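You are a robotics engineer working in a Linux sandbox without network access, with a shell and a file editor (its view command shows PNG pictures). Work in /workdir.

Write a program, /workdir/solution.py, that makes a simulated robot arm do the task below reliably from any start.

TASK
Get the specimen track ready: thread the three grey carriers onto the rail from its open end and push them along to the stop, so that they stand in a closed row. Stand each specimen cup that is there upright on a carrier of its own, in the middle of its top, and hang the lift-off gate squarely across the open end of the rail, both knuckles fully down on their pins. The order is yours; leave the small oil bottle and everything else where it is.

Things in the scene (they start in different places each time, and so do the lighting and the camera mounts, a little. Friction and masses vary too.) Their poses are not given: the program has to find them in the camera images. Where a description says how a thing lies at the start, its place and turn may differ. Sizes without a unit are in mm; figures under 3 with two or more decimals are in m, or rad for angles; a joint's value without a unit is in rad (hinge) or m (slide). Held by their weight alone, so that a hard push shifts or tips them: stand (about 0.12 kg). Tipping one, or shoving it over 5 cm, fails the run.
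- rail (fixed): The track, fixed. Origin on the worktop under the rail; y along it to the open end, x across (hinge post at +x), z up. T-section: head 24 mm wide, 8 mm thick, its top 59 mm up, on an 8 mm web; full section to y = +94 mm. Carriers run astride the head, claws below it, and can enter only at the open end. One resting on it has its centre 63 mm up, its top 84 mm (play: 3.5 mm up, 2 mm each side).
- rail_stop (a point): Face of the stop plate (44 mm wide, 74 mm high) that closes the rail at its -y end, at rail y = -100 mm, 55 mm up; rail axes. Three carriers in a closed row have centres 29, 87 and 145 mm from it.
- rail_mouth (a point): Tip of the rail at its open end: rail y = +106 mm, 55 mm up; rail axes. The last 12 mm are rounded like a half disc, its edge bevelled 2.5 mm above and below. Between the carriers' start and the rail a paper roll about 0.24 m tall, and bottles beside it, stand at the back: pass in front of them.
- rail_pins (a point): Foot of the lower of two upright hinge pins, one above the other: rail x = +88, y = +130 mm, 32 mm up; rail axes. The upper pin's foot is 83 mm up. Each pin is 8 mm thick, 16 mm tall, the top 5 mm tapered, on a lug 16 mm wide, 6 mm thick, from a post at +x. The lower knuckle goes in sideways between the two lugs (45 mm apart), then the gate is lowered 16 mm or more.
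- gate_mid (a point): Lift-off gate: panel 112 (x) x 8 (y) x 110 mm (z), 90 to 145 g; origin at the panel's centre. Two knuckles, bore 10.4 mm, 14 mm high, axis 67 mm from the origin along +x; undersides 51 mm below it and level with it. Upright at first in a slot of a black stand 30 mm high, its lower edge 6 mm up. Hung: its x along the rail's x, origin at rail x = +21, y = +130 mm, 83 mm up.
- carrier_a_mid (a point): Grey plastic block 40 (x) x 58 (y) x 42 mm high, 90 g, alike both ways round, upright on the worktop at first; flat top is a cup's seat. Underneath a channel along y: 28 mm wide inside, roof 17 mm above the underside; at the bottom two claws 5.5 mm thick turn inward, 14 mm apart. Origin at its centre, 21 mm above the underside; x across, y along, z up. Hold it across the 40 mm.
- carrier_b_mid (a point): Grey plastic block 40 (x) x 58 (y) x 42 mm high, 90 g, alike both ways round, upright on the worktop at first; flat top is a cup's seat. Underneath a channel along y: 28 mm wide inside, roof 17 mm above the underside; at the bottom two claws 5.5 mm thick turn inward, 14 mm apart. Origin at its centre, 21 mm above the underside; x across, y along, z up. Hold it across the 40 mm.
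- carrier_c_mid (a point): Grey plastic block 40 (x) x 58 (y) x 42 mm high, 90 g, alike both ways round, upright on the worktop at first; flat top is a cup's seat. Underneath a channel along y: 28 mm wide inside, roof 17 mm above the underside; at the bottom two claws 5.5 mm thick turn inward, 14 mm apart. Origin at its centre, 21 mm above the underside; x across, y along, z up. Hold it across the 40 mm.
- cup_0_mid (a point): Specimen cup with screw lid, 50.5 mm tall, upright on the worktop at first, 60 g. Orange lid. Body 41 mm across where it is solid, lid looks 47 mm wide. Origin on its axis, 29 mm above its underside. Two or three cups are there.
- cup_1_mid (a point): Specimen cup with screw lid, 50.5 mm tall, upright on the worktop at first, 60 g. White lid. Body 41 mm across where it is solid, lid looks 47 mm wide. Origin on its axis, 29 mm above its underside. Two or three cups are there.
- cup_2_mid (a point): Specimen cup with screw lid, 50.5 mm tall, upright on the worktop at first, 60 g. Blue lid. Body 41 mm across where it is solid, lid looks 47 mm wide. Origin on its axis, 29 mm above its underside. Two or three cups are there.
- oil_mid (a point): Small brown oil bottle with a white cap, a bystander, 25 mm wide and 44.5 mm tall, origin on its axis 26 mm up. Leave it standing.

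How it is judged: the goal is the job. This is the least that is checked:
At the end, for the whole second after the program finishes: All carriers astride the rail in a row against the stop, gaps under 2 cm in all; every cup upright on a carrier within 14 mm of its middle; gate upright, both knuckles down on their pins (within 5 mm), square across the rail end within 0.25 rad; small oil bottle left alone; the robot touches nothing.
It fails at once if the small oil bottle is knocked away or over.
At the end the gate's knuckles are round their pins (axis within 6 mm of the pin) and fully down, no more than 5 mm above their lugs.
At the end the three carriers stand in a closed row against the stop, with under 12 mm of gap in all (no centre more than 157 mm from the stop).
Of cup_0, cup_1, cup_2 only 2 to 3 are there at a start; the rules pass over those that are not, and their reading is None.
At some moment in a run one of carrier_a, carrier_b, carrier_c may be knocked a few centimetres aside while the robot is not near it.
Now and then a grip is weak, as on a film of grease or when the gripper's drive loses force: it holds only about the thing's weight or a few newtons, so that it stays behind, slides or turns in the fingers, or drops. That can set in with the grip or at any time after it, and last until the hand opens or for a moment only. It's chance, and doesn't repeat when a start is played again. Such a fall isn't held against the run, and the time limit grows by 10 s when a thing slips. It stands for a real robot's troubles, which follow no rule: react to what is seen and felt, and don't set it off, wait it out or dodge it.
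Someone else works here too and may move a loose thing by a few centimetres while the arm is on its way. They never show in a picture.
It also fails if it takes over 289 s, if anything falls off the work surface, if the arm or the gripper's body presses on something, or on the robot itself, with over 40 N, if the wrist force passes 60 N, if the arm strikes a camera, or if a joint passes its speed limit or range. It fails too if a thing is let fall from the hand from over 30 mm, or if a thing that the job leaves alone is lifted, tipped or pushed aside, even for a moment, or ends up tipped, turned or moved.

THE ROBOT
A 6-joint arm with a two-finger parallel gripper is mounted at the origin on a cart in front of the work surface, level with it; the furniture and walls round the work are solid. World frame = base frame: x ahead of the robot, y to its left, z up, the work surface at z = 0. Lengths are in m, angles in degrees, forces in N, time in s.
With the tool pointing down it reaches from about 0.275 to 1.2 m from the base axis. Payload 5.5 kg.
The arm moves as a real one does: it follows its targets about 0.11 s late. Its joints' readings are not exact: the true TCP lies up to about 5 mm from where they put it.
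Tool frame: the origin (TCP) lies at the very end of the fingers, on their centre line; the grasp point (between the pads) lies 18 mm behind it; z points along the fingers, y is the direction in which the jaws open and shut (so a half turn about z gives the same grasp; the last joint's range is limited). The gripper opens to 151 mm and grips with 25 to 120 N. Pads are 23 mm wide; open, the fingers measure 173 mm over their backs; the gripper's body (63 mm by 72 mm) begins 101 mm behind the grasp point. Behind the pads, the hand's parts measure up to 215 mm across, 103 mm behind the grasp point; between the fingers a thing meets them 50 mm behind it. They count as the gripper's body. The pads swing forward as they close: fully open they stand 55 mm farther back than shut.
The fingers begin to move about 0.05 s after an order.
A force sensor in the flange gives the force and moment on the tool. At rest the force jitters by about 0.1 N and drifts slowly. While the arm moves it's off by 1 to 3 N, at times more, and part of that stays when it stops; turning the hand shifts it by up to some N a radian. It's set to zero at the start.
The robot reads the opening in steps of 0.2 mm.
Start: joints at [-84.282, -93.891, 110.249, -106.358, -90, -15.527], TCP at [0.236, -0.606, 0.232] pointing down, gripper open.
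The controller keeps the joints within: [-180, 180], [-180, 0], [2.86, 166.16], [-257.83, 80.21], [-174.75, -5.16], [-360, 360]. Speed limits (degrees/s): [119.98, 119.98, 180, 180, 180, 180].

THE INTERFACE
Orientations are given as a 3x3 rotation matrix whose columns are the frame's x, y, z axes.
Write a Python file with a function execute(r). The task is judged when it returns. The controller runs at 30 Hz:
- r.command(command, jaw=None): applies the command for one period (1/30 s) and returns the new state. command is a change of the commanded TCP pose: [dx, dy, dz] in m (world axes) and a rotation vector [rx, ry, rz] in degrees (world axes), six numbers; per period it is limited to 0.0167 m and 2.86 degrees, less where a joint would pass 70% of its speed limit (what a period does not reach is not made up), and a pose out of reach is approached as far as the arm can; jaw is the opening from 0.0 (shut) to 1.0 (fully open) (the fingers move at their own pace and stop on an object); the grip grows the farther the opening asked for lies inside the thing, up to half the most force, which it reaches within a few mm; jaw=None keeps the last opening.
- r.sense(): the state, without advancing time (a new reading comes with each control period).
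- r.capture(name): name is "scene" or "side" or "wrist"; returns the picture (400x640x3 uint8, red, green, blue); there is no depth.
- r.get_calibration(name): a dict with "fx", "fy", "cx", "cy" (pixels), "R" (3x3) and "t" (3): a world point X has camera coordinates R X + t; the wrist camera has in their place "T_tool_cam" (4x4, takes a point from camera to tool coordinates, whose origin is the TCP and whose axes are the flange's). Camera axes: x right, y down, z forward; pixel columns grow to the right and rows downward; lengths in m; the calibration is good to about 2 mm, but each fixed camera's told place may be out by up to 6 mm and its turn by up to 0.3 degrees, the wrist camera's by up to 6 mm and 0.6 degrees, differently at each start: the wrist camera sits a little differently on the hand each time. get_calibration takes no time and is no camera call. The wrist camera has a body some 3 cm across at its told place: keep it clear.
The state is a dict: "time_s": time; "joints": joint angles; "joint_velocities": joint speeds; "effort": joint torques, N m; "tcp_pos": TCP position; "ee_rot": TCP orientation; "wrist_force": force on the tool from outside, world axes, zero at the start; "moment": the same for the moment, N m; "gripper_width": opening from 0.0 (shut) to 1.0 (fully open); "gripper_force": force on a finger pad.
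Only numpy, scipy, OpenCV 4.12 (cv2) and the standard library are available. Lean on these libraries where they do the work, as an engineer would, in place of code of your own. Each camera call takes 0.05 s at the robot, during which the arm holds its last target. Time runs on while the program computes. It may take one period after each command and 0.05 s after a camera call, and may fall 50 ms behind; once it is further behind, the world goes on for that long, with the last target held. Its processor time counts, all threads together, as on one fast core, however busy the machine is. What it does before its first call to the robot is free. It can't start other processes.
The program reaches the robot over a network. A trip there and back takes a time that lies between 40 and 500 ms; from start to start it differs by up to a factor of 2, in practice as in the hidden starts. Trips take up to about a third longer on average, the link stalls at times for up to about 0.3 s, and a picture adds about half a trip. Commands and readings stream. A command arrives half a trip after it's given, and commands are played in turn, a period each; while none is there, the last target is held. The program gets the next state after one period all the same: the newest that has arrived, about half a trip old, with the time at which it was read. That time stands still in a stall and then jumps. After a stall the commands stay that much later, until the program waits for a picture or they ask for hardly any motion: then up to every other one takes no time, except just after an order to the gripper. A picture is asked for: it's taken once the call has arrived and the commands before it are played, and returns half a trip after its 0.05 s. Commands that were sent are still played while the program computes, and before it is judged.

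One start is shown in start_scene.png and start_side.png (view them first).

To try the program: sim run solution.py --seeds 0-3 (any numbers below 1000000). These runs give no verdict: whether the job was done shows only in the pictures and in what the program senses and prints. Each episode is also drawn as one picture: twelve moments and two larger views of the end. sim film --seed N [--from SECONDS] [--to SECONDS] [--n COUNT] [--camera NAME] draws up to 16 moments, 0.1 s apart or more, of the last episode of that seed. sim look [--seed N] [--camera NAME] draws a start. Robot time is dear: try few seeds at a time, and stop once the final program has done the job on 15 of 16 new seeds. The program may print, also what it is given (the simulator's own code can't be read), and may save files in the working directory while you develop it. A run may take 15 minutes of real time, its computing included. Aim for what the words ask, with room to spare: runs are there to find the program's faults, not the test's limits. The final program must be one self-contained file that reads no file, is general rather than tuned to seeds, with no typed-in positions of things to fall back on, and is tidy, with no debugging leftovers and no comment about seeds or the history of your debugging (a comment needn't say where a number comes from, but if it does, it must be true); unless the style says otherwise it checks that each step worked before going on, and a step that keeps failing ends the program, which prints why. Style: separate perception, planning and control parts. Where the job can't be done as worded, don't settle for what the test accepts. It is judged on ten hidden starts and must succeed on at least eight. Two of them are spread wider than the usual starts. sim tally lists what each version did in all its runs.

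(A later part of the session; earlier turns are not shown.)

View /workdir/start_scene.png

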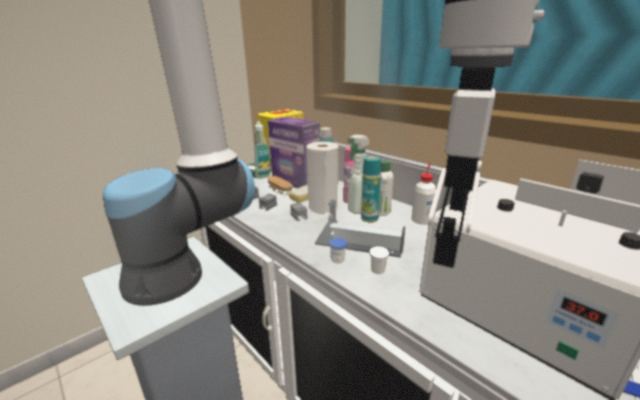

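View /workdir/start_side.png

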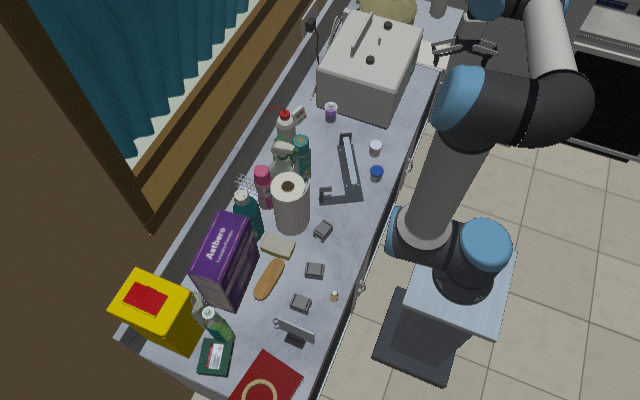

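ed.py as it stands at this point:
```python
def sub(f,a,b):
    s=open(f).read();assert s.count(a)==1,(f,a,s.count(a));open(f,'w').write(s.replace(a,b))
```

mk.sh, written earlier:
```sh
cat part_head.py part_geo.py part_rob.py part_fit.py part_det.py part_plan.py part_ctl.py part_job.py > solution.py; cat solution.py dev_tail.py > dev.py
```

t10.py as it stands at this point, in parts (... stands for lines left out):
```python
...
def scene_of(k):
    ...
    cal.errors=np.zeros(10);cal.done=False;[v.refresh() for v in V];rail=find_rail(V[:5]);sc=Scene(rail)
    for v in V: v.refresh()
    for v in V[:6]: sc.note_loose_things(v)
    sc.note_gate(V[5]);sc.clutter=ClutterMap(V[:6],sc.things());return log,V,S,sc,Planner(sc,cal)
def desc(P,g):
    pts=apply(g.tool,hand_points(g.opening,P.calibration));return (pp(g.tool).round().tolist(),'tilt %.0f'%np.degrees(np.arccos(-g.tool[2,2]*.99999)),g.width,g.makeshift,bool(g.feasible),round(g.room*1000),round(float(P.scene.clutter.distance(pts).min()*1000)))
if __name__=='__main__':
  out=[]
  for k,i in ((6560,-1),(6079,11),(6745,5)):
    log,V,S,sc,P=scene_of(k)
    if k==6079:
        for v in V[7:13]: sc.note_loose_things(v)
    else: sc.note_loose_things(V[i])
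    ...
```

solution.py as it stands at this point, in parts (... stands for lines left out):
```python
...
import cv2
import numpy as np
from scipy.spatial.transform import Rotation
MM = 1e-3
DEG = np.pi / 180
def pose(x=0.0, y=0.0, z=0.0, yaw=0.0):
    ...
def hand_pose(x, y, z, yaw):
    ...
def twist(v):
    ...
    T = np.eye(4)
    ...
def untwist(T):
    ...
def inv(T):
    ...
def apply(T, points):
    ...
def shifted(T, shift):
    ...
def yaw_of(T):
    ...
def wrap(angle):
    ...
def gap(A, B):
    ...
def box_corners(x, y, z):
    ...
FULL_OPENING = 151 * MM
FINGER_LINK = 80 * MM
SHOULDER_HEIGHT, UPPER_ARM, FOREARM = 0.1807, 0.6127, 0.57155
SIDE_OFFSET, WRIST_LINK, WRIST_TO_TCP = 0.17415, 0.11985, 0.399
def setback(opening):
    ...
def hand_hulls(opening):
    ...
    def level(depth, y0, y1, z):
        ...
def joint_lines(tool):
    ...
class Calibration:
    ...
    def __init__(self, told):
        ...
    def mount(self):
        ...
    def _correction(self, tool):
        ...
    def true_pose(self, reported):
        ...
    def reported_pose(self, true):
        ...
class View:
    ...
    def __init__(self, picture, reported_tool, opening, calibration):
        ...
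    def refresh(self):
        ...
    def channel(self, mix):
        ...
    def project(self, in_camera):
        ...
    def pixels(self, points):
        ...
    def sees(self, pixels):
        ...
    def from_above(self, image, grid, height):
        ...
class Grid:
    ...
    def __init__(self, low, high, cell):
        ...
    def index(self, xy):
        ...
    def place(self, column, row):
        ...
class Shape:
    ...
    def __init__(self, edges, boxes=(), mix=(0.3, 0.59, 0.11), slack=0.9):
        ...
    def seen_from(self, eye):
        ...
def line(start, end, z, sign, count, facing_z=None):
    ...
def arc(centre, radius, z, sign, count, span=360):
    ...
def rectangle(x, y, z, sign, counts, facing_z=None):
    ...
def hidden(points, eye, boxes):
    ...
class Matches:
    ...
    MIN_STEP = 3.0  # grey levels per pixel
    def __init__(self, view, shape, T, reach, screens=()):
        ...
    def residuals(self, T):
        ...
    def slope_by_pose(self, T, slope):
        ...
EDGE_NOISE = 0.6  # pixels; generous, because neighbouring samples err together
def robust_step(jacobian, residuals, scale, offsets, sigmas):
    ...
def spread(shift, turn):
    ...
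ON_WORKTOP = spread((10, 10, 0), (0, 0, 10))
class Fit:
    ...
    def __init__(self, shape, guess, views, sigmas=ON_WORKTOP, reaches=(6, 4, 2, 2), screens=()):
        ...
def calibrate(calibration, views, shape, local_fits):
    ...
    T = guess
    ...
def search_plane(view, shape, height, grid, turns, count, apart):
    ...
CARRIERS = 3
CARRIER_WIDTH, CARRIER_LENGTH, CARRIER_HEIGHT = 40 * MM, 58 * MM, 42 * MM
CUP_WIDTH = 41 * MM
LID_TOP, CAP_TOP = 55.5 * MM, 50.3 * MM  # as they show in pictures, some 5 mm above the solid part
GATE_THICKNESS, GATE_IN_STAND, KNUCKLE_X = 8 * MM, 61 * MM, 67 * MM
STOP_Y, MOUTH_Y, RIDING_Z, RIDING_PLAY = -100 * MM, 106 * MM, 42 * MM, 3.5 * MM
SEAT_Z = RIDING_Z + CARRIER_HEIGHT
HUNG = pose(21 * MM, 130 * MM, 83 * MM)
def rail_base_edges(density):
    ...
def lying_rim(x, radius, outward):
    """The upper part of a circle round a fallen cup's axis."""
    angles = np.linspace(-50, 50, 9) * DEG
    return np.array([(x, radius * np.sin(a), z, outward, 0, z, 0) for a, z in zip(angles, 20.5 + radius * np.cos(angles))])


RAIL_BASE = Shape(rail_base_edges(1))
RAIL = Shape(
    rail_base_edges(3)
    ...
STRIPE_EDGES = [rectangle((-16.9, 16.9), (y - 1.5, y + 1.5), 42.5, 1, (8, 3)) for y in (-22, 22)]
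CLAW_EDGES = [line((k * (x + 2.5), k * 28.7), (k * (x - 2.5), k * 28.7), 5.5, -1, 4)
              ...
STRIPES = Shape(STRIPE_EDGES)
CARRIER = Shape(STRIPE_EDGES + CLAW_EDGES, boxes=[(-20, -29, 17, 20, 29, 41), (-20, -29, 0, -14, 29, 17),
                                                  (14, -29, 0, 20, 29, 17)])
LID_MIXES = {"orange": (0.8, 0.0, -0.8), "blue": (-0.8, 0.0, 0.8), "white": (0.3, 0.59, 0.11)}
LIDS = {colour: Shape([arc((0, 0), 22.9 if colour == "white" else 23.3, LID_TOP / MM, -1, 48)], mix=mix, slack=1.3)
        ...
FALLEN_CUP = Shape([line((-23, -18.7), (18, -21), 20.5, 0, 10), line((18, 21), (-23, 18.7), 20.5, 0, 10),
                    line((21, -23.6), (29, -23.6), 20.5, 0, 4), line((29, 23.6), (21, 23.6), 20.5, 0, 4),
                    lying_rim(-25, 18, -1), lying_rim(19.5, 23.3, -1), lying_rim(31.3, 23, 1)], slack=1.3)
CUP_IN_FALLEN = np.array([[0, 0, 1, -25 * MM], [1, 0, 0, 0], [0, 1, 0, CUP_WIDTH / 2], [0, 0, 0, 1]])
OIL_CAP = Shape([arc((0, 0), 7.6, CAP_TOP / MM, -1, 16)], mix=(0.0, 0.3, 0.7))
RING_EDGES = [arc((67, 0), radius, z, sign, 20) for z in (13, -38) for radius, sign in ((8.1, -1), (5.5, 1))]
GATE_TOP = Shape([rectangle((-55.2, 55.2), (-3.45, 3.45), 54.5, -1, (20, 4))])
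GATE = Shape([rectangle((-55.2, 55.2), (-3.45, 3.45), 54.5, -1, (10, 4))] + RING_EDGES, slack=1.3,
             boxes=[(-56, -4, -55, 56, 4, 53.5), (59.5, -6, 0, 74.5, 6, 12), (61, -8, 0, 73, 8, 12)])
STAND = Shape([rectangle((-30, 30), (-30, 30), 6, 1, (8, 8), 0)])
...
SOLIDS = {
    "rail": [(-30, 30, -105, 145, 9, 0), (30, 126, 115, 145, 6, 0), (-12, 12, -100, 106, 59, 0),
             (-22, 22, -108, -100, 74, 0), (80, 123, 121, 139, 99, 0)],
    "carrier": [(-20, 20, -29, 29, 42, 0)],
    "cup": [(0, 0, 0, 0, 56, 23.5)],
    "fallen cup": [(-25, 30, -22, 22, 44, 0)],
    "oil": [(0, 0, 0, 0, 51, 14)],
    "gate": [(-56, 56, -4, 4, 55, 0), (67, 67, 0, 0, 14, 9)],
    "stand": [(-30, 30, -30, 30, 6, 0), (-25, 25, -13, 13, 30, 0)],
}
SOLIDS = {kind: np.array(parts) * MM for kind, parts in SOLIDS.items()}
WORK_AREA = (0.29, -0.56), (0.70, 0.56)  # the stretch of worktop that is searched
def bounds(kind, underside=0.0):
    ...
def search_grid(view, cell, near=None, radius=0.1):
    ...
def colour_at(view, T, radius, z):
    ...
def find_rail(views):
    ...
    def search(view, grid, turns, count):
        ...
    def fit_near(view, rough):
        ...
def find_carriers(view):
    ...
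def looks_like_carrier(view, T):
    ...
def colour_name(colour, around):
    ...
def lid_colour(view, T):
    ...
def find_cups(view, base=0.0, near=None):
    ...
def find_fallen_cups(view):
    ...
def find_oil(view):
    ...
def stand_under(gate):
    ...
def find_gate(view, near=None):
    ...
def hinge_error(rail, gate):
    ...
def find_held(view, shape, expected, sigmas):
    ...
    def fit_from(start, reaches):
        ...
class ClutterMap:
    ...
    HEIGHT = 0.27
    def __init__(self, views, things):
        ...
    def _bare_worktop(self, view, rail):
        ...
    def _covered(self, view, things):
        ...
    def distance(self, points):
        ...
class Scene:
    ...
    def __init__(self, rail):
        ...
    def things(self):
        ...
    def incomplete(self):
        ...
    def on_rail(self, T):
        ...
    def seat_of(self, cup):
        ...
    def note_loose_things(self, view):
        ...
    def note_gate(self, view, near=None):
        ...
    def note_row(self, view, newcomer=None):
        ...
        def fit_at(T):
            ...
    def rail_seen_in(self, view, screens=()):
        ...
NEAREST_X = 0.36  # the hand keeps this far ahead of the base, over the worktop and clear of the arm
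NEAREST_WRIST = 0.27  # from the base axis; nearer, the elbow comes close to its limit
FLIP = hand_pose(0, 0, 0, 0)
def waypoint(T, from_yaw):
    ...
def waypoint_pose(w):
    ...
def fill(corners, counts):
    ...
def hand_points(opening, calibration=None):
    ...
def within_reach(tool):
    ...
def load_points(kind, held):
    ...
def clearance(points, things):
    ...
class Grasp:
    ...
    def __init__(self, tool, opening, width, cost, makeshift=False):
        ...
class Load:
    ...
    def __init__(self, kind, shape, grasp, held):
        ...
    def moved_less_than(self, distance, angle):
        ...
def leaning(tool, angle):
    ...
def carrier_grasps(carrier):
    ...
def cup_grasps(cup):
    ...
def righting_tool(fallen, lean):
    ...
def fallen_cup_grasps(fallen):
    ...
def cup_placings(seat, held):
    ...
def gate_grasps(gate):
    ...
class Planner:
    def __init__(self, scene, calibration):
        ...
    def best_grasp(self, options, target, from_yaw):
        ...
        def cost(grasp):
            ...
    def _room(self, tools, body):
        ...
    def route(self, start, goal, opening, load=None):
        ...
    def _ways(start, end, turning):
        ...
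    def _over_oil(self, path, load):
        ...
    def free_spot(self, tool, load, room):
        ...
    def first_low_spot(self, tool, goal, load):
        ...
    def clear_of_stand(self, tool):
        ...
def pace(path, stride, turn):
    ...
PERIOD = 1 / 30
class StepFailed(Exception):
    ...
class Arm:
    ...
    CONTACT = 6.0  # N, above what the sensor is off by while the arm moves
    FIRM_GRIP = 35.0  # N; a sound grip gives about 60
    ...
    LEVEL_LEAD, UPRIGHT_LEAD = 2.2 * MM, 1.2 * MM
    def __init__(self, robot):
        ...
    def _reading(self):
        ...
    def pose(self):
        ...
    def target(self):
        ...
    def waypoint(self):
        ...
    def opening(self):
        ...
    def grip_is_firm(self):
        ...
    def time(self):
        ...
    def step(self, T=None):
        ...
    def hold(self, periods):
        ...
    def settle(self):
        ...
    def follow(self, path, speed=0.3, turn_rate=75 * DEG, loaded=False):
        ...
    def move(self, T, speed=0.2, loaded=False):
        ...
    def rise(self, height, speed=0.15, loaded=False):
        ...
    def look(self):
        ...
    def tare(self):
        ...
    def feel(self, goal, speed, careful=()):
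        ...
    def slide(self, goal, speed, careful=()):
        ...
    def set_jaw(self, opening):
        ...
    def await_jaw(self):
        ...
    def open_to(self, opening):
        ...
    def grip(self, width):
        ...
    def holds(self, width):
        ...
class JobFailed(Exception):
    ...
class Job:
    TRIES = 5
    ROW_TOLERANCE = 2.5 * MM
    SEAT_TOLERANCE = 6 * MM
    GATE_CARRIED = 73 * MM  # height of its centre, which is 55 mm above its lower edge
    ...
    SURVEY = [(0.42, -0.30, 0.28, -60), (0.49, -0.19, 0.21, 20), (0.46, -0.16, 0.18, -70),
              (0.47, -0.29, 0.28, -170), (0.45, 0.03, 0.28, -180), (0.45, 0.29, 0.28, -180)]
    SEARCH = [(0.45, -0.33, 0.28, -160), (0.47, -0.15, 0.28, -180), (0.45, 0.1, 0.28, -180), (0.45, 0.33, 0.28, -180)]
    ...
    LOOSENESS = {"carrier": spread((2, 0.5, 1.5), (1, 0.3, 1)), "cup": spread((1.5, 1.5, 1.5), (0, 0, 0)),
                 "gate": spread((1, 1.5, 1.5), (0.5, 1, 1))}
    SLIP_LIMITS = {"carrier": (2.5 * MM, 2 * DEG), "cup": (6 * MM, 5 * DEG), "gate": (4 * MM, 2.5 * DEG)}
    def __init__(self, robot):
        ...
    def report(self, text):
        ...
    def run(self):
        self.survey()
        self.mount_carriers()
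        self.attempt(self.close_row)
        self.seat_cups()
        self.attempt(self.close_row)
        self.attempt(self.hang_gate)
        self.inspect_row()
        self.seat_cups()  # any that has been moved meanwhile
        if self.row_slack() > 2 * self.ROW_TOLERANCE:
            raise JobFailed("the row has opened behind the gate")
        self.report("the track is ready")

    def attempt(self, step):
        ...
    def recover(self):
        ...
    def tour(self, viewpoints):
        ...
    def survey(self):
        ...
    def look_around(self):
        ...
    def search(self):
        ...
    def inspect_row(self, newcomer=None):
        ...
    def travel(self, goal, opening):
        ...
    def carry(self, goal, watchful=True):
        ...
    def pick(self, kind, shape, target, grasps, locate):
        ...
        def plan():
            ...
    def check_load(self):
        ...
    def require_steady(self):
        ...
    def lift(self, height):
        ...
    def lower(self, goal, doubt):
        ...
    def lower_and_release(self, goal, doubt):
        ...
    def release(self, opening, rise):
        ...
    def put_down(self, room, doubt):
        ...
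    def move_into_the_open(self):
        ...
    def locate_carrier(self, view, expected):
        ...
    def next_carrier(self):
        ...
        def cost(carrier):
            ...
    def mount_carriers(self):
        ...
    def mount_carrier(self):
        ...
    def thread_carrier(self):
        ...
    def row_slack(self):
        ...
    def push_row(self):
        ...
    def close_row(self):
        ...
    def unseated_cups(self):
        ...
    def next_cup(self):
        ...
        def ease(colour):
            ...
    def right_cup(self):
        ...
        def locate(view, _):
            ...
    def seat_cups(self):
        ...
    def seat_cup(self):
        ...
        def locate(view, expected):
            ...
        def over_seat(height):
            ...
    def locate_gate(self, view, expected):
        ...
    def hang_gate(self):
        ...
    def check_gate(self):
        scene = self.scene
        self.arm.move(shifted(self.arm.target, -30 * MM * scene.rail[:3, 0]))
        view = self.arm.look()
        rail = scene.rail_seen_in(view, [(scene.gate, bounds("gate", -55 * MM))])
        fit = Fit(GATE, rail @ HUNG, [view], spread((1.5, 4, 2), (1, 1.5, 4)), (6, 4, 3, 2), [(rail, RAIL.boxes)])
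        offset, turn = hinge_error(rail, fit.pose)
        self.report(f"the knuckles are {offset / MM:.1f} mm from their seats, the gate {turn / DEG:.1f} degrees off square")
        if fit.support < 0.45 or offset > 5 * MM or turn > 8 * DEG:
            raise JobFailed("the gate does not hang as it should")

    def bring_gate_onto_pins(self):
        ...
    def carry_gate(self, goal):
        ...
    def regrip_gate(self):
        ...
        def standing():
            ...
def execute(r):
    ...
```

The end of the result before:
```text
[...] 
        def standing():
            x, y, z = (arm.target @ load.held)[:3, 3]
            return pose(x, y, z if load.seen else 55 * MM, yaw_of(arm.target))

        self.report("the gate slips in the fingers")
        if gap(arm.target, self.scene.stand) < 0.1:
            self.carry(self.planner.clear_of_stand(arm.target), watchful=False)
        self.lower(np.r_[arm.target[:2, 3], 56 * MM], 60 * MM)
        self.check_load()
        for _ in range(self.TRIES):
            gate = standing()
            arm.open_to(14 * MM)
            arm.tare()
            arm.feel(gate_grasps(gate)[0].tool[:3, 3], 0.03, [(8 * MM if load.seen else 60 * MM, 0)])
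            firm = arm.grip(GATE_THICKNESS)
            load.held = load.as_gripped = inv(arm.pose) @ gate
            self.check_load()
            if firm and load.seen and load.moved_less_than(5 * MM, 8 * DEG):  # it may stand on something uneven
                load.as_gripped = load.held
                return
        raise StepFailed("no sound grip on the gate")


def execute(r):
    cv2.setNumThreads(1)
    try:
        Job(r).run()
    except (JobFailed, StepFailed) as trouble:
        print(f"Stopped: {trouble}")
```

```bash
cd /workdir && python3 - <<'E'
from ed import sub
sub('part_det.py','''    return np.array([(x, radius * np.sin(a), z, outward, 0, z, 0) for a, z in zip(angles, 20.5 + radius * np.cos(angles))])''',
'''    circle = zip(radius * np.sin(angles), 20.5 + radius * np.cos(angles))
    return np.array([(x, y, z, outward, 0, z, 0) for y, z in circle])''')
sub('part_job.py','''f"the knuckles are {offset / MM:.1f} mm from their seats, the gate {turn / DEG:.1f} degrees off square"''','''f"the knuckles are {offset / MM:.1f} mm off their seats, the gate {turn / DEG:.1f} deg off square"''')
sub('part_job.py','''the gate {turn / DEG:.1f} deg off square''','''the gate {turn / DEG:.1f} deg askew''')
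E
sh mk.sh; awk 'length>120{print FILENAME": "FNR": "$0}' solution.py; sim run solution.py --seeds 100-103 2>&1 | cut -c1-220
```

```text
seed 100: ran (204.67 s, 7.96 s of it while the program computed)
  peaks (forces smoothed over 0.04 s; joint_speed as a share of its limit): {'wrist_N': 15.05, 'joint_speed': 0.46}; upsets: ['carrier_c knocked at 7.1 s']
  printed:
      12.6 s  found 3 carriers and the cups: blue, orange, white
      26.3 s  mount_carrier: the carrier slips as it is lifted
      47.5 s  carrier 1 is on the rail, gaps 0.0 mm
      56.9 s  mount_carrier: the carrier slips as it is lifted
      76.6 s  carrier 2 is on the rail, gaps 0.3 mm
      86.0 s  mount_carrier: the carrier slips as it is lifted
     101.7 s  put a carrier down in the open
     119.9 s  carrier 3 is on the rail, gaps 0.1 mm
     138.6 s  the blue cup stands 3.5 mm from its carrier's middle
     156.2 s  the orange cup stands 1.6 mm from its carrier's middle
     171.2 s  the white cup stands 0.4 mm from its carrier's middle
     201.1 s  the knuckles are 1.0 mm off their seats, the gate 0.2 deg askew
     203.3 s  the track is ready
seed 101: ran (185.05 s, 6.02 s of it while the program computed)
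  peaks (forces smoothed over 0.04 s; joint_speed as a share of its limit): {'wrist_N': 13.34, 'joint_speed': 0.53}; upsets: ['carrier_a knocked at 26.5 s']
  printed:
      12.8 s  found 3 carriers and the cups: blue, orange, white
      33.7 s  carrier 1 is on the rail, gaps 0.2 mm
      53.4 s  carrier 2 is on the rail, gaps 0.4 mm
      63.1 s  mount_carrier: the carrier slips as it is lifted
      82.7 s  carrier 3 is on the rail, gaps 0.4 mm
      98.3 s  the orange cup stands 1.9 mm from its carrier's middle
     107.9 s  seat_cup: the cup slips in the fingers
     138.7 s  the blue cup stands 3.6 mm from its carrier's middle
     152.8 s  the white cup stands 0.3 mm from its carrier's middle
     181.6 s  the knuckles are 1.1 mm off their seats, the gate 0.1 deg askew
     183.7 s  the track is ready
seed 102: ran (163.73 s, 5.25 s of it while the program computed)
  peaks (forces smoothed over 0.04 s; joint_speed as a share of its limit): {'wrist_N': 14.7, 'joint_speed': 0.46}; upsets: ['carrier_b knocked at 9.4 s', 'carrier_a was moved 26 mm at 35.5 s']
  printed:
      12.9 s  found 3 carriers and the cups: blue, orange, white
      33.5 s  carrier 1 is on the rail, gaps -0.0 mm
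      52.1 s  carrier 2 is on the rail, gaps 0.0 mm
      55.4 s  mount_carrier: the carrier is not where it was
      75.3 s  carrier 3 is on the rail, gaps 0.2 mm
      94.6 s  the blue cup stands 1.5 mm from its carrier's middle
     114.8 s  the orange cup stands 1.3 mm from its carrier's middle
     129.8 s  the white cup stands 1.0 mm from its carrier's middle
     160.2 s  the knuckles are 1.8 mm off their seats, the gate 0.4 deg askew
     162.4 s  the track is ready
seed 103: ran (167.59 s, 4.87 s of it while the program computed)
  peaks (forces smoothed over 0.04 s; joint_speed as a share of its limit): {'wrist_N': 19.62, 'joint_speed': 0.45}; upsets: ['carrier_a was moved 18 mm at 16.2 s', 'carrier_b knocked at 22.9 s']
  printed:
      12.9 s  found 3 carriers and the cups: blue, orange
      35.0 s  carrier 1 is on the rail, gaps 0.2 mm
      53.9 s  carrier 2 is on the rail, gaps 0.4 mm
      70.6 s  put a carrier down in the open
      89.4 s  carrier 3 is on the rail, gaps 0.4 mm
     104.8 s  the blue cup stands 2.0 mm from its carrier's middle
     117.6 s  seat_cup: the cup slips as it is lifted
     135.1 s  the orange cup stands 1.4 mm from its carrier's middle
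     163.9 s  the knuckles are 1.0 mm off their seats, the gate 0.2 deg askew
     166.2 s  the track is ready
seed 100 drawn, picture: /workdir/pics/film_47_100.png
seed 101 drawn, picture: /workdir/pics/film_47_101.png
seed 102 drawn, picture: /workdir/pics/film_47_102.png
seed 103 drawn, picture: /workdir/pics/film_47_103.png
4 run
```

```bash
cd /workdir && cat > ends.py <<'E'
import cv2,sys,glob,numpy as np
ims=[]
for s in sys.argv[1:]:
    f=max(glob.glob(f'pics/film_*_{s}.png'),key=lambda p:int(p.split('_')[1]));im=cv2.imread(f)
    a=im[675:,:600];b=cv2.resize(im[740:1040,780:1060],(420,450),interpolation=cv2.INTER_CUBIC)
    r=np.hstack([a[:450,100:480],b[:a[:450].shape[0]]]);cv2.putText(r,s,(5,40),0,1,(0,0,255),2);ims.append(r)
cv2.imwrite('m1.png',np.vstack([np.hstack(ims[i:i+2]) for i in range(0,len(ims),2)]))
E
python3 ends.py 100 101 102 103
```

View /workdir/m1.png

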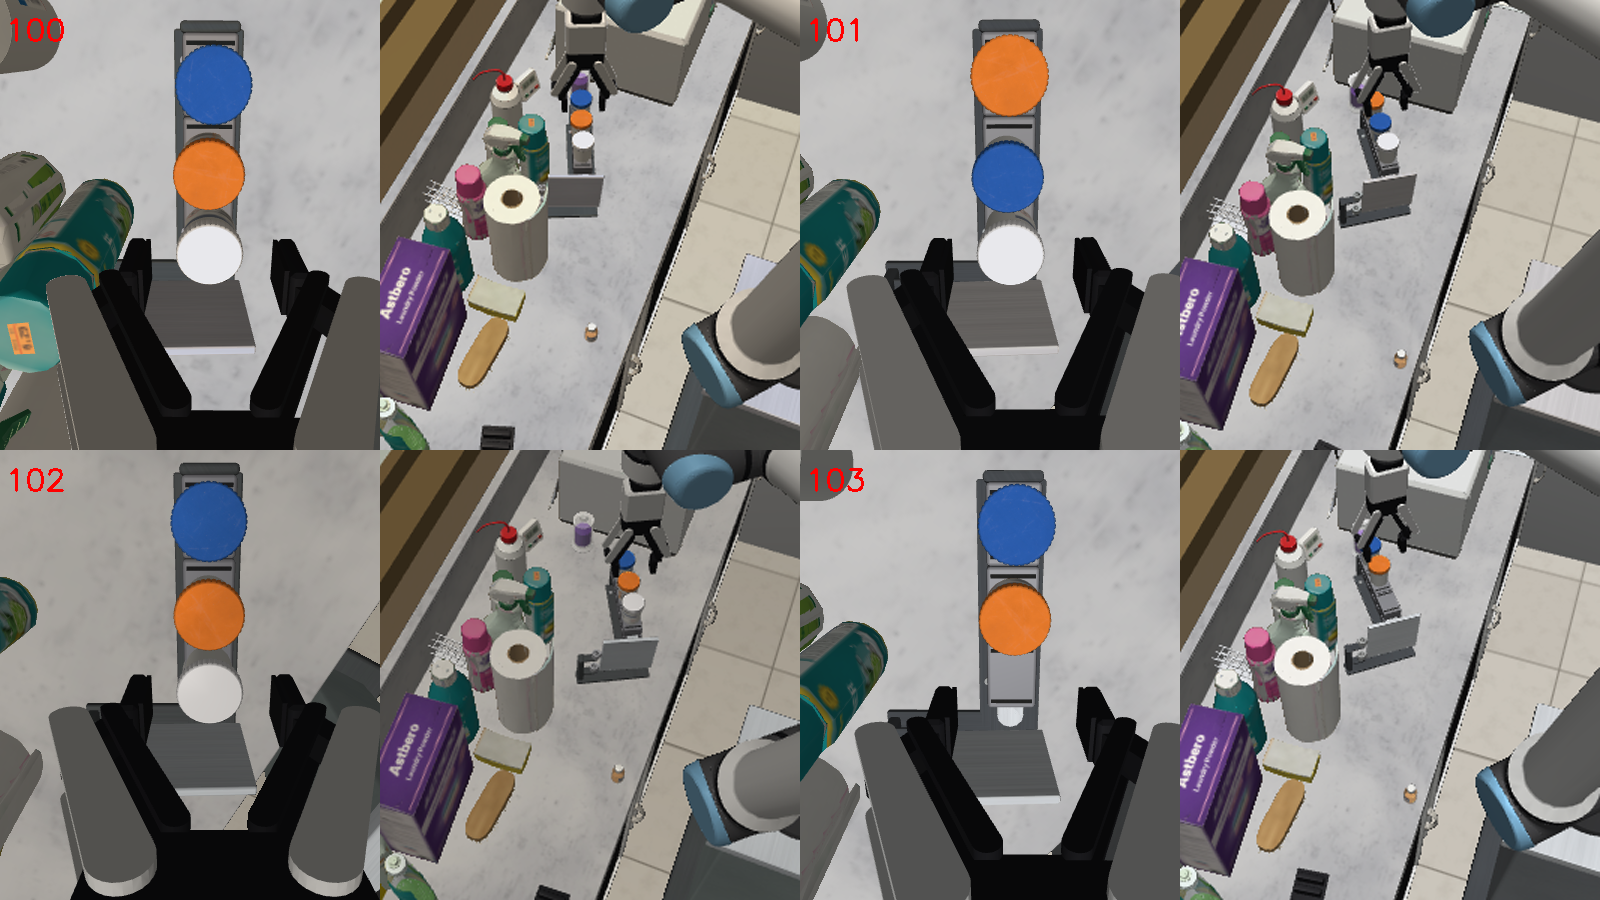

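```bash
cd /workdir && sim run solution.py --seeds 104-109 2>&1 | cut -c1-220 | grep -v drawn; python3 ends.py 104 105 106 107 108 109
```

View /workdir/m1.png

```text
seed 104: ran (138.33 s, 4.26 s of it while the program computed)
  peaks (forces smoothed over 0.04 s; joint_speed as a share of its limit): {'wrist_N': 14.31, 'joint_speed': 0.62}; upsets: ['carrier_a knocked at 34.0 s']
  printed:
      12.9 s  found 3 carriers and the cups: blue, white
      33.3 s  carrier 1 is on the rail, gaps 0.1 mm
      52.9 s  carrier 2 is on the rail, gaps 0.3 mm
      72.5 s  carrier 3 is on the rail, gaps 0.3 mm
      89.3 s  the blue cup stands 2.7 mm from its carrier's middle
     104.6 s  the white cup stands 0.6 mm from its carrier's middle
     134.7 s  the knuckles are 1.3 mm off their seats, the gate 0.0 deg askew
     137.0 s  the track is ready
seed 105: ran (163.73 s, 4.36 s of it while the program computed)
  peaks (forces smoothed over 0.04 s; joint_speed as a share of its limit): {'wrist_N': 15.21, 'joint_speed': 0.56}; upsets: ['carrier_b knocked at 36.3 s', 'carrier_a was moved 29 mm at 38.4 s']
  printed:
      13.0 s  found 3 carriers and the cups: blue, orange, white
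      35.6 s  carrier 1 is on the rail, gaps 0.1 mm
      56.0 s  carrier 2 is on the rail, gaps 0.2 mm
      76.1 s  carrier 3 is on the rail, gaps 0.2 mm
      94.4 s  the blue cup stands 1.7 mm from its carrier's middle
     114.2 s  the orange cup stands 0.7 mm from its carrier's middle
     130.8 s  the white cup stands 0.6 mm from its carrier's middle
     160.1 s  the knuckles are 1.2 mm off their seats, the gate 0.5 deg askew
     162.4 s  the track is ready
seed 106: stopped at 137.92 s: the force at the wrist passed 60 N (137.92 s, 4.25 s of it while the program computed)
  peaks (forces smoothed over 0.04 s; joint_speed as a share of its limit): {'wrist_N': 64.71, 'joint_speed': 0.61}; upsets: ['carrier_a knocked at 42.5 s']
  printed:
      12.8 s  found 3 carriers and the cups: blue, white
      32.4 s  carrier 1 is on the rail, gaps 0.2 mm
      41.5 s  mount_carrier: the carrier slips as it is lifted
      71.7 s  carrier 2 is on the rail, gaps 1.6 mm
      89.6 s  carrier 3 is on the rail, gaps -0.0 mm
     104.5 s  the blue cup stands 3.4 mm from its carrier's middle
     118.9 s  the white cup stands 2.0 mm from its carrier's middle
     128.6 s  hang_gate: the gate slips as it is lifted
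seed 107: ran (162.09 s, 5.25 s of it while the program computed)
  peaks (forces smoothed over 0.04 s; joint_speed as a share of its limit): {'wrist_N': 13.29, 'joint_speed': 0.57}; upsets: ['carrier_b knocked at 72.0 s']
  printed:
      12.6 s  found 3 carriers and the cups: blue, white
      34.1 s  carrier 1 is on the rail, gaps 0.3 mm
      43.6 s  mount_carrier: the carrier slips in the fingers
      70.9 s  carrier 2 is on the rail, gaps 0.4 mm
      83.6 s  put a carrier down in the open
      99.6 s  carrier 3 is on the rail, gaps 0.3 mm
     114.7 s  the blue cup stands 1.9 mm from its carrier's middle
     128.6 s  the white cup stands 0.7 mm from its carrier's middle
     158.6 s  the knuckles are 1.1 mm off their seats, the gate 0.2 deg askew
     160.8 s  the track is ready
seed 108: ran (145.38 s, 4.58 s of it while the program computed)
  peaks (forces smoothed over 0.04 s; joint_speed as a share of its limit): {'wrist_N': 13.64, 'joint_speed': 0.6}; upsets: ['carrier_a was moved 27 mm at 16.8 s', 'carrier_b knocked at 46.9 s']
  printed:
      13.0 s  found 3 carriers and the cups: blue, orange
      35.1 s  carrier 1 is on the rail, gaps 0.1 mm
      54.2 s  carrier 2 is on the rail, gaps 0.3 mm
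      57.4 s  mount_carrier: the carrier is not where it was
      77.4 s  carrier 3 is on the rail, gaps 0.1 mm
      93.6 s  the orange cup stands 2.2 mm from its carrier's middle
     111.2 s  the blue cup stands 2.7 mm from its carrier's middle
     141.8 s  the knuckles are 1.2 mm off their seats, the gate 0.3 deg askew
     144.0 s  the track is ready
seed 109: ran (152.07 s, 4.37 s of it while the program computed)
  peaks (forces smoothed over 0.04 s; joint_speed as a share of its limit): {'wrist_N': 16.12, 'joint_speed': 0.54}
  printed:
      13.0 s  found 3 carriers and the cups: orange, white
      35.2 s  carrier 1 is on the rail, gaps 0.2 mm
      46.0 s  mount_carrier: the carrier slips in the fingers
      71.6 s  carrier 2 is on the rail, gaps 0.8 mm
      89.3 s  carrier 3 is on the rail, gaps 0.4 mm
     104.6 s  the orange cup stands 1.9 mm from its carrier's middle
     118.8 s  the white cup stands 0.3 mm from its carrier's middle
     148.5 s  the knuckles are 1.0 mm off their seats, the gate 0.3 deg askew
     150.7 s  the track is ready
6 run
```

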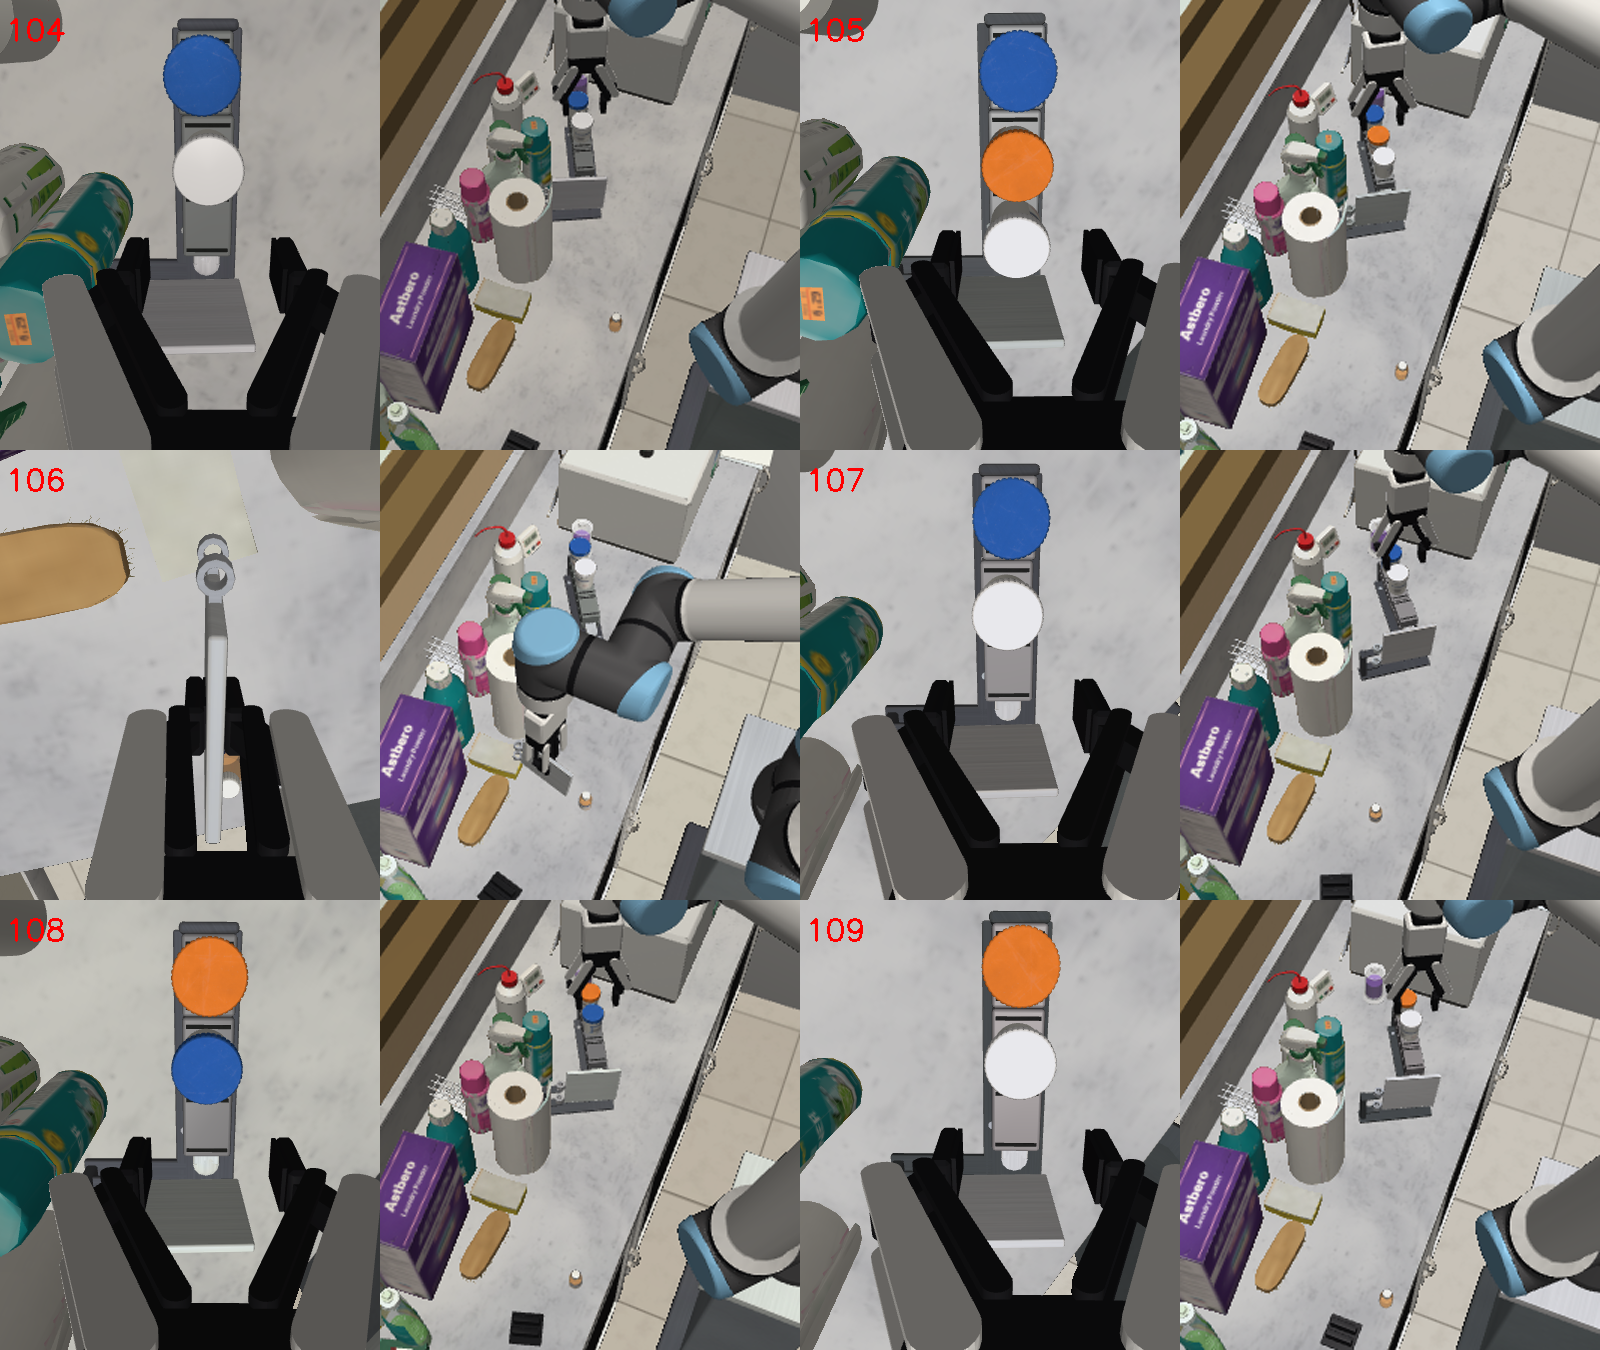

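```bash
cd /workdir && sed 's/^        self.mount_carriers()$/        return/' dev.py > dev2.py && sim run dev2.py --seeds 106 2>&1 | cut -c1-200
```

```text
seed 106: ran (15.6 s, 1.52 s of it while the program computed)
  peaks (forces smoothed over 0.04 s; joint_speed as a share of its limit): {'wrist_N': 3.56, 'joint_speed': 0.42}
  printed:
    log 612 [array([-0.14, -0.78,  0.54]), array([0.23, 0.7 , 1.39])]
      12.8 s  found 3 carriers and the cups: blue, white
seed 106 drawn, picture: /workdir/pics/film_54_106.png
1 run
```

```bash
cd /workdir && cat > t18.py <<'E'
exec(open('t10.py').read().split("if __name__")[0])
import sys
out=[]
for k in map(int,sys.argv[1:]):
    log,V,S,sc,P=scene_of(k)
    g=Grid((.28,-.55),(.72,.55),.0012);X=np.stack(np.meshgrid(np.arange(g.size[0])*g.cell+.28,np.arange(g.size[1])*g.cell-.55),-1)
    im=np.zeros((*X.shape[:2],3),'u1')
    for i,m in ((3,X[...,1]<-.12),(4,(X[...,1]>=-.12)&(X[...,1]<.2)),(5,X[...,1]>=.2)): im[m]=V[i].from_above(V[i].rgb,g,0)[0][:,:,::-1].astype('u1')[m]
    c=(sc.clutter.distance(np.dstack([X,0*X[...,0]]))<0).astype('u1');cv2.drawContours(im,cv2.findContours(c,cv2.RETR_LIST,cv2.CHAIN_APPROX_NONE)[0],-1,(0,0,255),1);out.append(im[::-1])
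    if k==612: cv2.imwrite('m2.png',np.hstack([draw(V[i],[],1.3) for i in (4,5)]))
n=5;out+=[0*out[0]]*(-len(out)%n)
cv2.imwrite('m1.png',np.vstack([np.hstack(out[i:i+n]) for i in range(0,len(out),n)]))
E
python3 t18.py 612 9706 3530 589 5649
```

View /workdir/m1.png

View /workdir/m2.png

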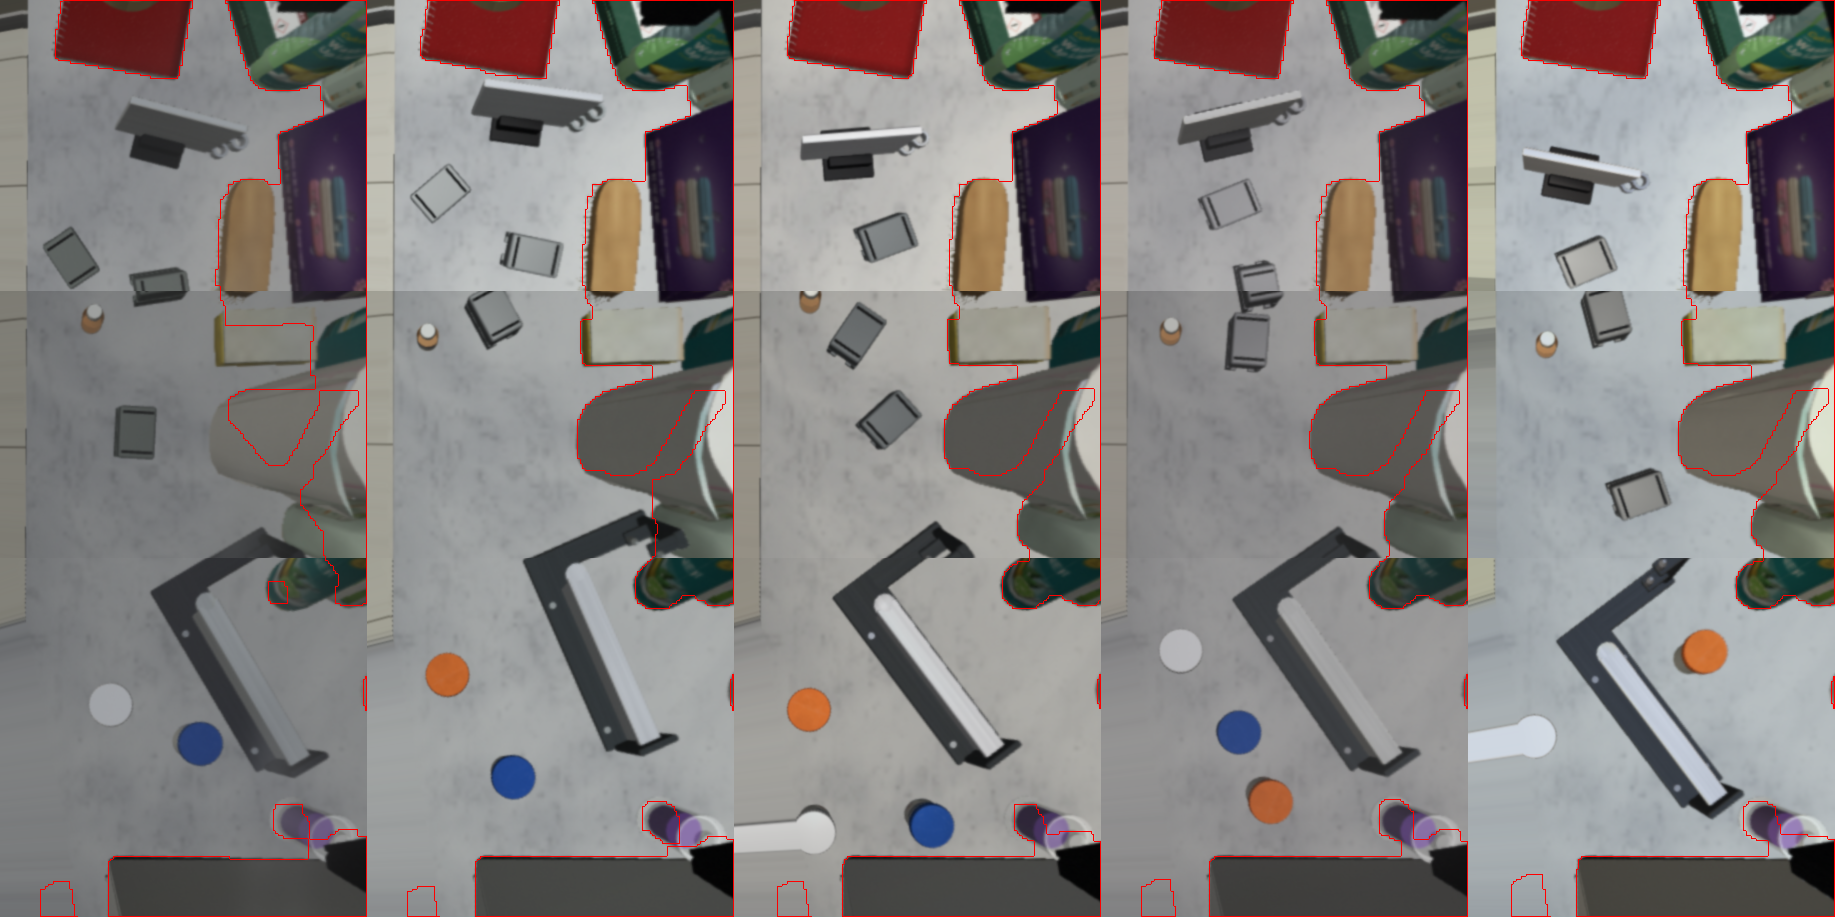

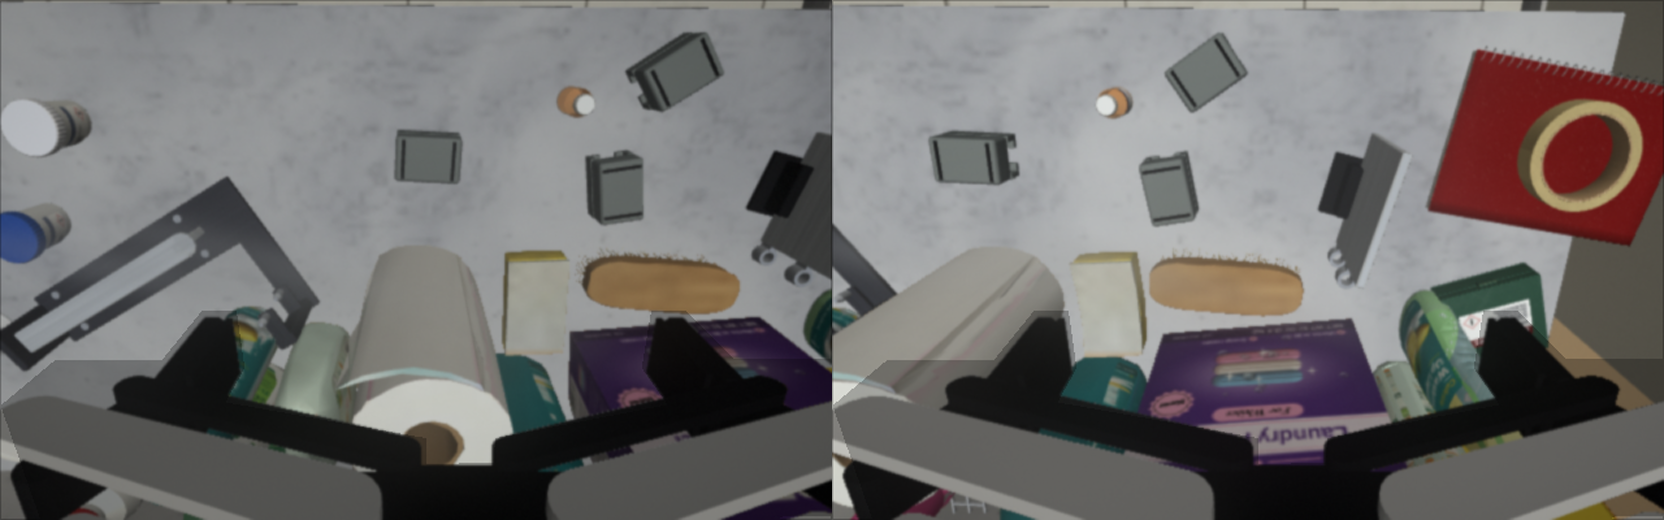

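```bash
cd /workdir && cat > t19.py <<'E'
exec(open('lib.py').read())
rows=[]
for k in (612,9706,3530,589,5649,8299,1794,3561,5812,2524,8639,9252,5820,3200,9492,1,2,3,8419):
    log,V,S=loadrun(k);v=V[4];L=np.log(v.rgb+10);c=cv2.GaussianBlur(L[...,0]-L[...,2],(0,0),1)
    def at(p): u=v.pixels(np.array(p)).astype(int);return L[u[1]-2:u[1]+3,u[0]-2:u[0]+3].mean((0,1))
    med=np.median(L[20:180].reshape(-1,3),0);r=at((.535,.03,.03))-med;s=at((.59,.145,.03))-med
    print(k,med,'roll',r,round(r[0]-r[2],3),'sponge',s,round(s[0]-s[2],3),np.percentile(c[20:180]-(med[0]-med[2]),[5,25,75,95]).round(3)*100)
    rows.append(cv2.resize(np.clip(128+(c-(med[0]-med[2]))*1200,0,255).astype('u1')[:330],None,fx=.6,fy=.6))
rows.append(0*rows[0])
cv2.imwrite('m1.png',np.vstack([np.hstack(rows[i:i+4]) for i in range(0,20,4)]))
E
python3 t19.py
```

View /workdir/m1.png

```text
612 [4.84 4.85 4.87] roll [-0.04 -0.06 -0.12] 0.086 sponge [0.09 0.08 0.  ] 0.09 [-1.2 -0.3  0.6  1.5]
9706 [5.07 5.09 5.1 ] roll [-0.52 -0.54 -0.6 ] 0.077 sponge [0.1  0.1  0.04] 0.063 [-1.3 -0.6  0.3  1. ]
3530 [5.11 5.11 5.09] roll [-0.57 -0.58 -0.6 ] 0.028 sponge [ 0.01  0.01 -0.05] 0.06 [-7.4 -0.8  0.4  1. ]
589 [4.98 4.98 4.98] roll [-0.37 -0.38 -0.43] 0.064 sponge [0.1  0.1  0.04] 0.06 [-4.7 -0.6  0.3  1. ]
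5649 [5.13 5.17 5.19] roll [-0.37 -0.45 -0.57] 0.199 sponge [ 0.11  0.09 -0.05] 0.151 [-9.1 -0.3  1.  12.8]
8299 [4.96 4.98 4.98] roll [-0.39 -0.45 -0.51] 0.112 sponge [ 0.08  0.03 -0.07] 0.141 [-3.8 -0.3  0.5  1.3]
1794 [5.02 5.01 4.98] roll [-0.46 -0.47 -0.5 ] 0.033 sponge [ 0.05  0.05 -0.01] 0.059 [-8.1 -0.8  0.2  0.9]
3561 [5.08 5.11 5.12] roll [-0.43 -0.47 -0.54] 0.108 sponge [ 0.1   0.09 -0.01] 0.112 [-2.2 -0.2  0.8  5.2]
5812 [5.05 5.05 5.05] roll [-0.5  -0.5  -0.53] 0.028 sponge [ 0.05  0.06 -0.  ] 0.054 [-5.6 -0.7  0.4  0.9]
2524 [5.18 5.21 5.26] roll [-0.56 -0.62 -0.73] 0.175 sponge [0.1  0.1  0.04] 0.058 [-3.8 -0.5  0.7 10.5]
8639 [5.17 5.18 5.2 ] roll [-0.46 -0.49 -0.56] 0.099 sponge [0.09 0.09 0.04] 0.057 [-1.1 -0.4  0.4  5.2]
9252 [5.1  5.09 5.07] roll [-0.52 -0.53 -0.55] 0.034 sponge [ 0.01  0.01 -0.05] 0.061 [-8.2 -1.   0.2  0.9]
5820 [5.1  5.1  5.12] roll [-0.5  -0.51 -0.55] 0.057 sponge [0.1  0.1  0.04] 0.062 [-6.6 -0.6  0.3  0.9]
3200 [5.07 5.07 5.01] roll [-0.43 -0.47 -0.49] 0.057 sponge [ 0.05  0.01 -0.04] 0.09 [-4.3 -0.6  0.3  1. ]
9492 [4.99 5.01 5.01] roll [-0.59 -0.62 -0.68] 0.088 sponge [ 0.05  0.02 -0.06] 0.113 [-1.8 -0.6  0.8  2.5]
1 [4.99 4.96 4.9 ] roll [-0.35 -0.35 -0.38] 0.034 sponge [ 0.03  0.03 -0.03] 0.06 [-5.4 -0.6  0.5  1.2]
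2 [5.09 5.06 5.05] roll [-0.49 -0.5  -0.53] 0.038 sponge [ 0.05  0.05 -0.01] 0.06 [-8.9 -1.   0.3  0.9]
3 [5.02 5.03 5.03] roll [-0.66 -0.68 -0.72] 0.055 sponge [0.11 0.11 0.05] 0.061 [-4.6 -0.6  0.4  1.1]
8419 [5.04 5.05 5.06] roll [-0.56 -0.59 -0.64] 0.078 sponge [0.1  0.09 0.  ] 0.094 [-4.1 -0.4  0.6  2.1]
```

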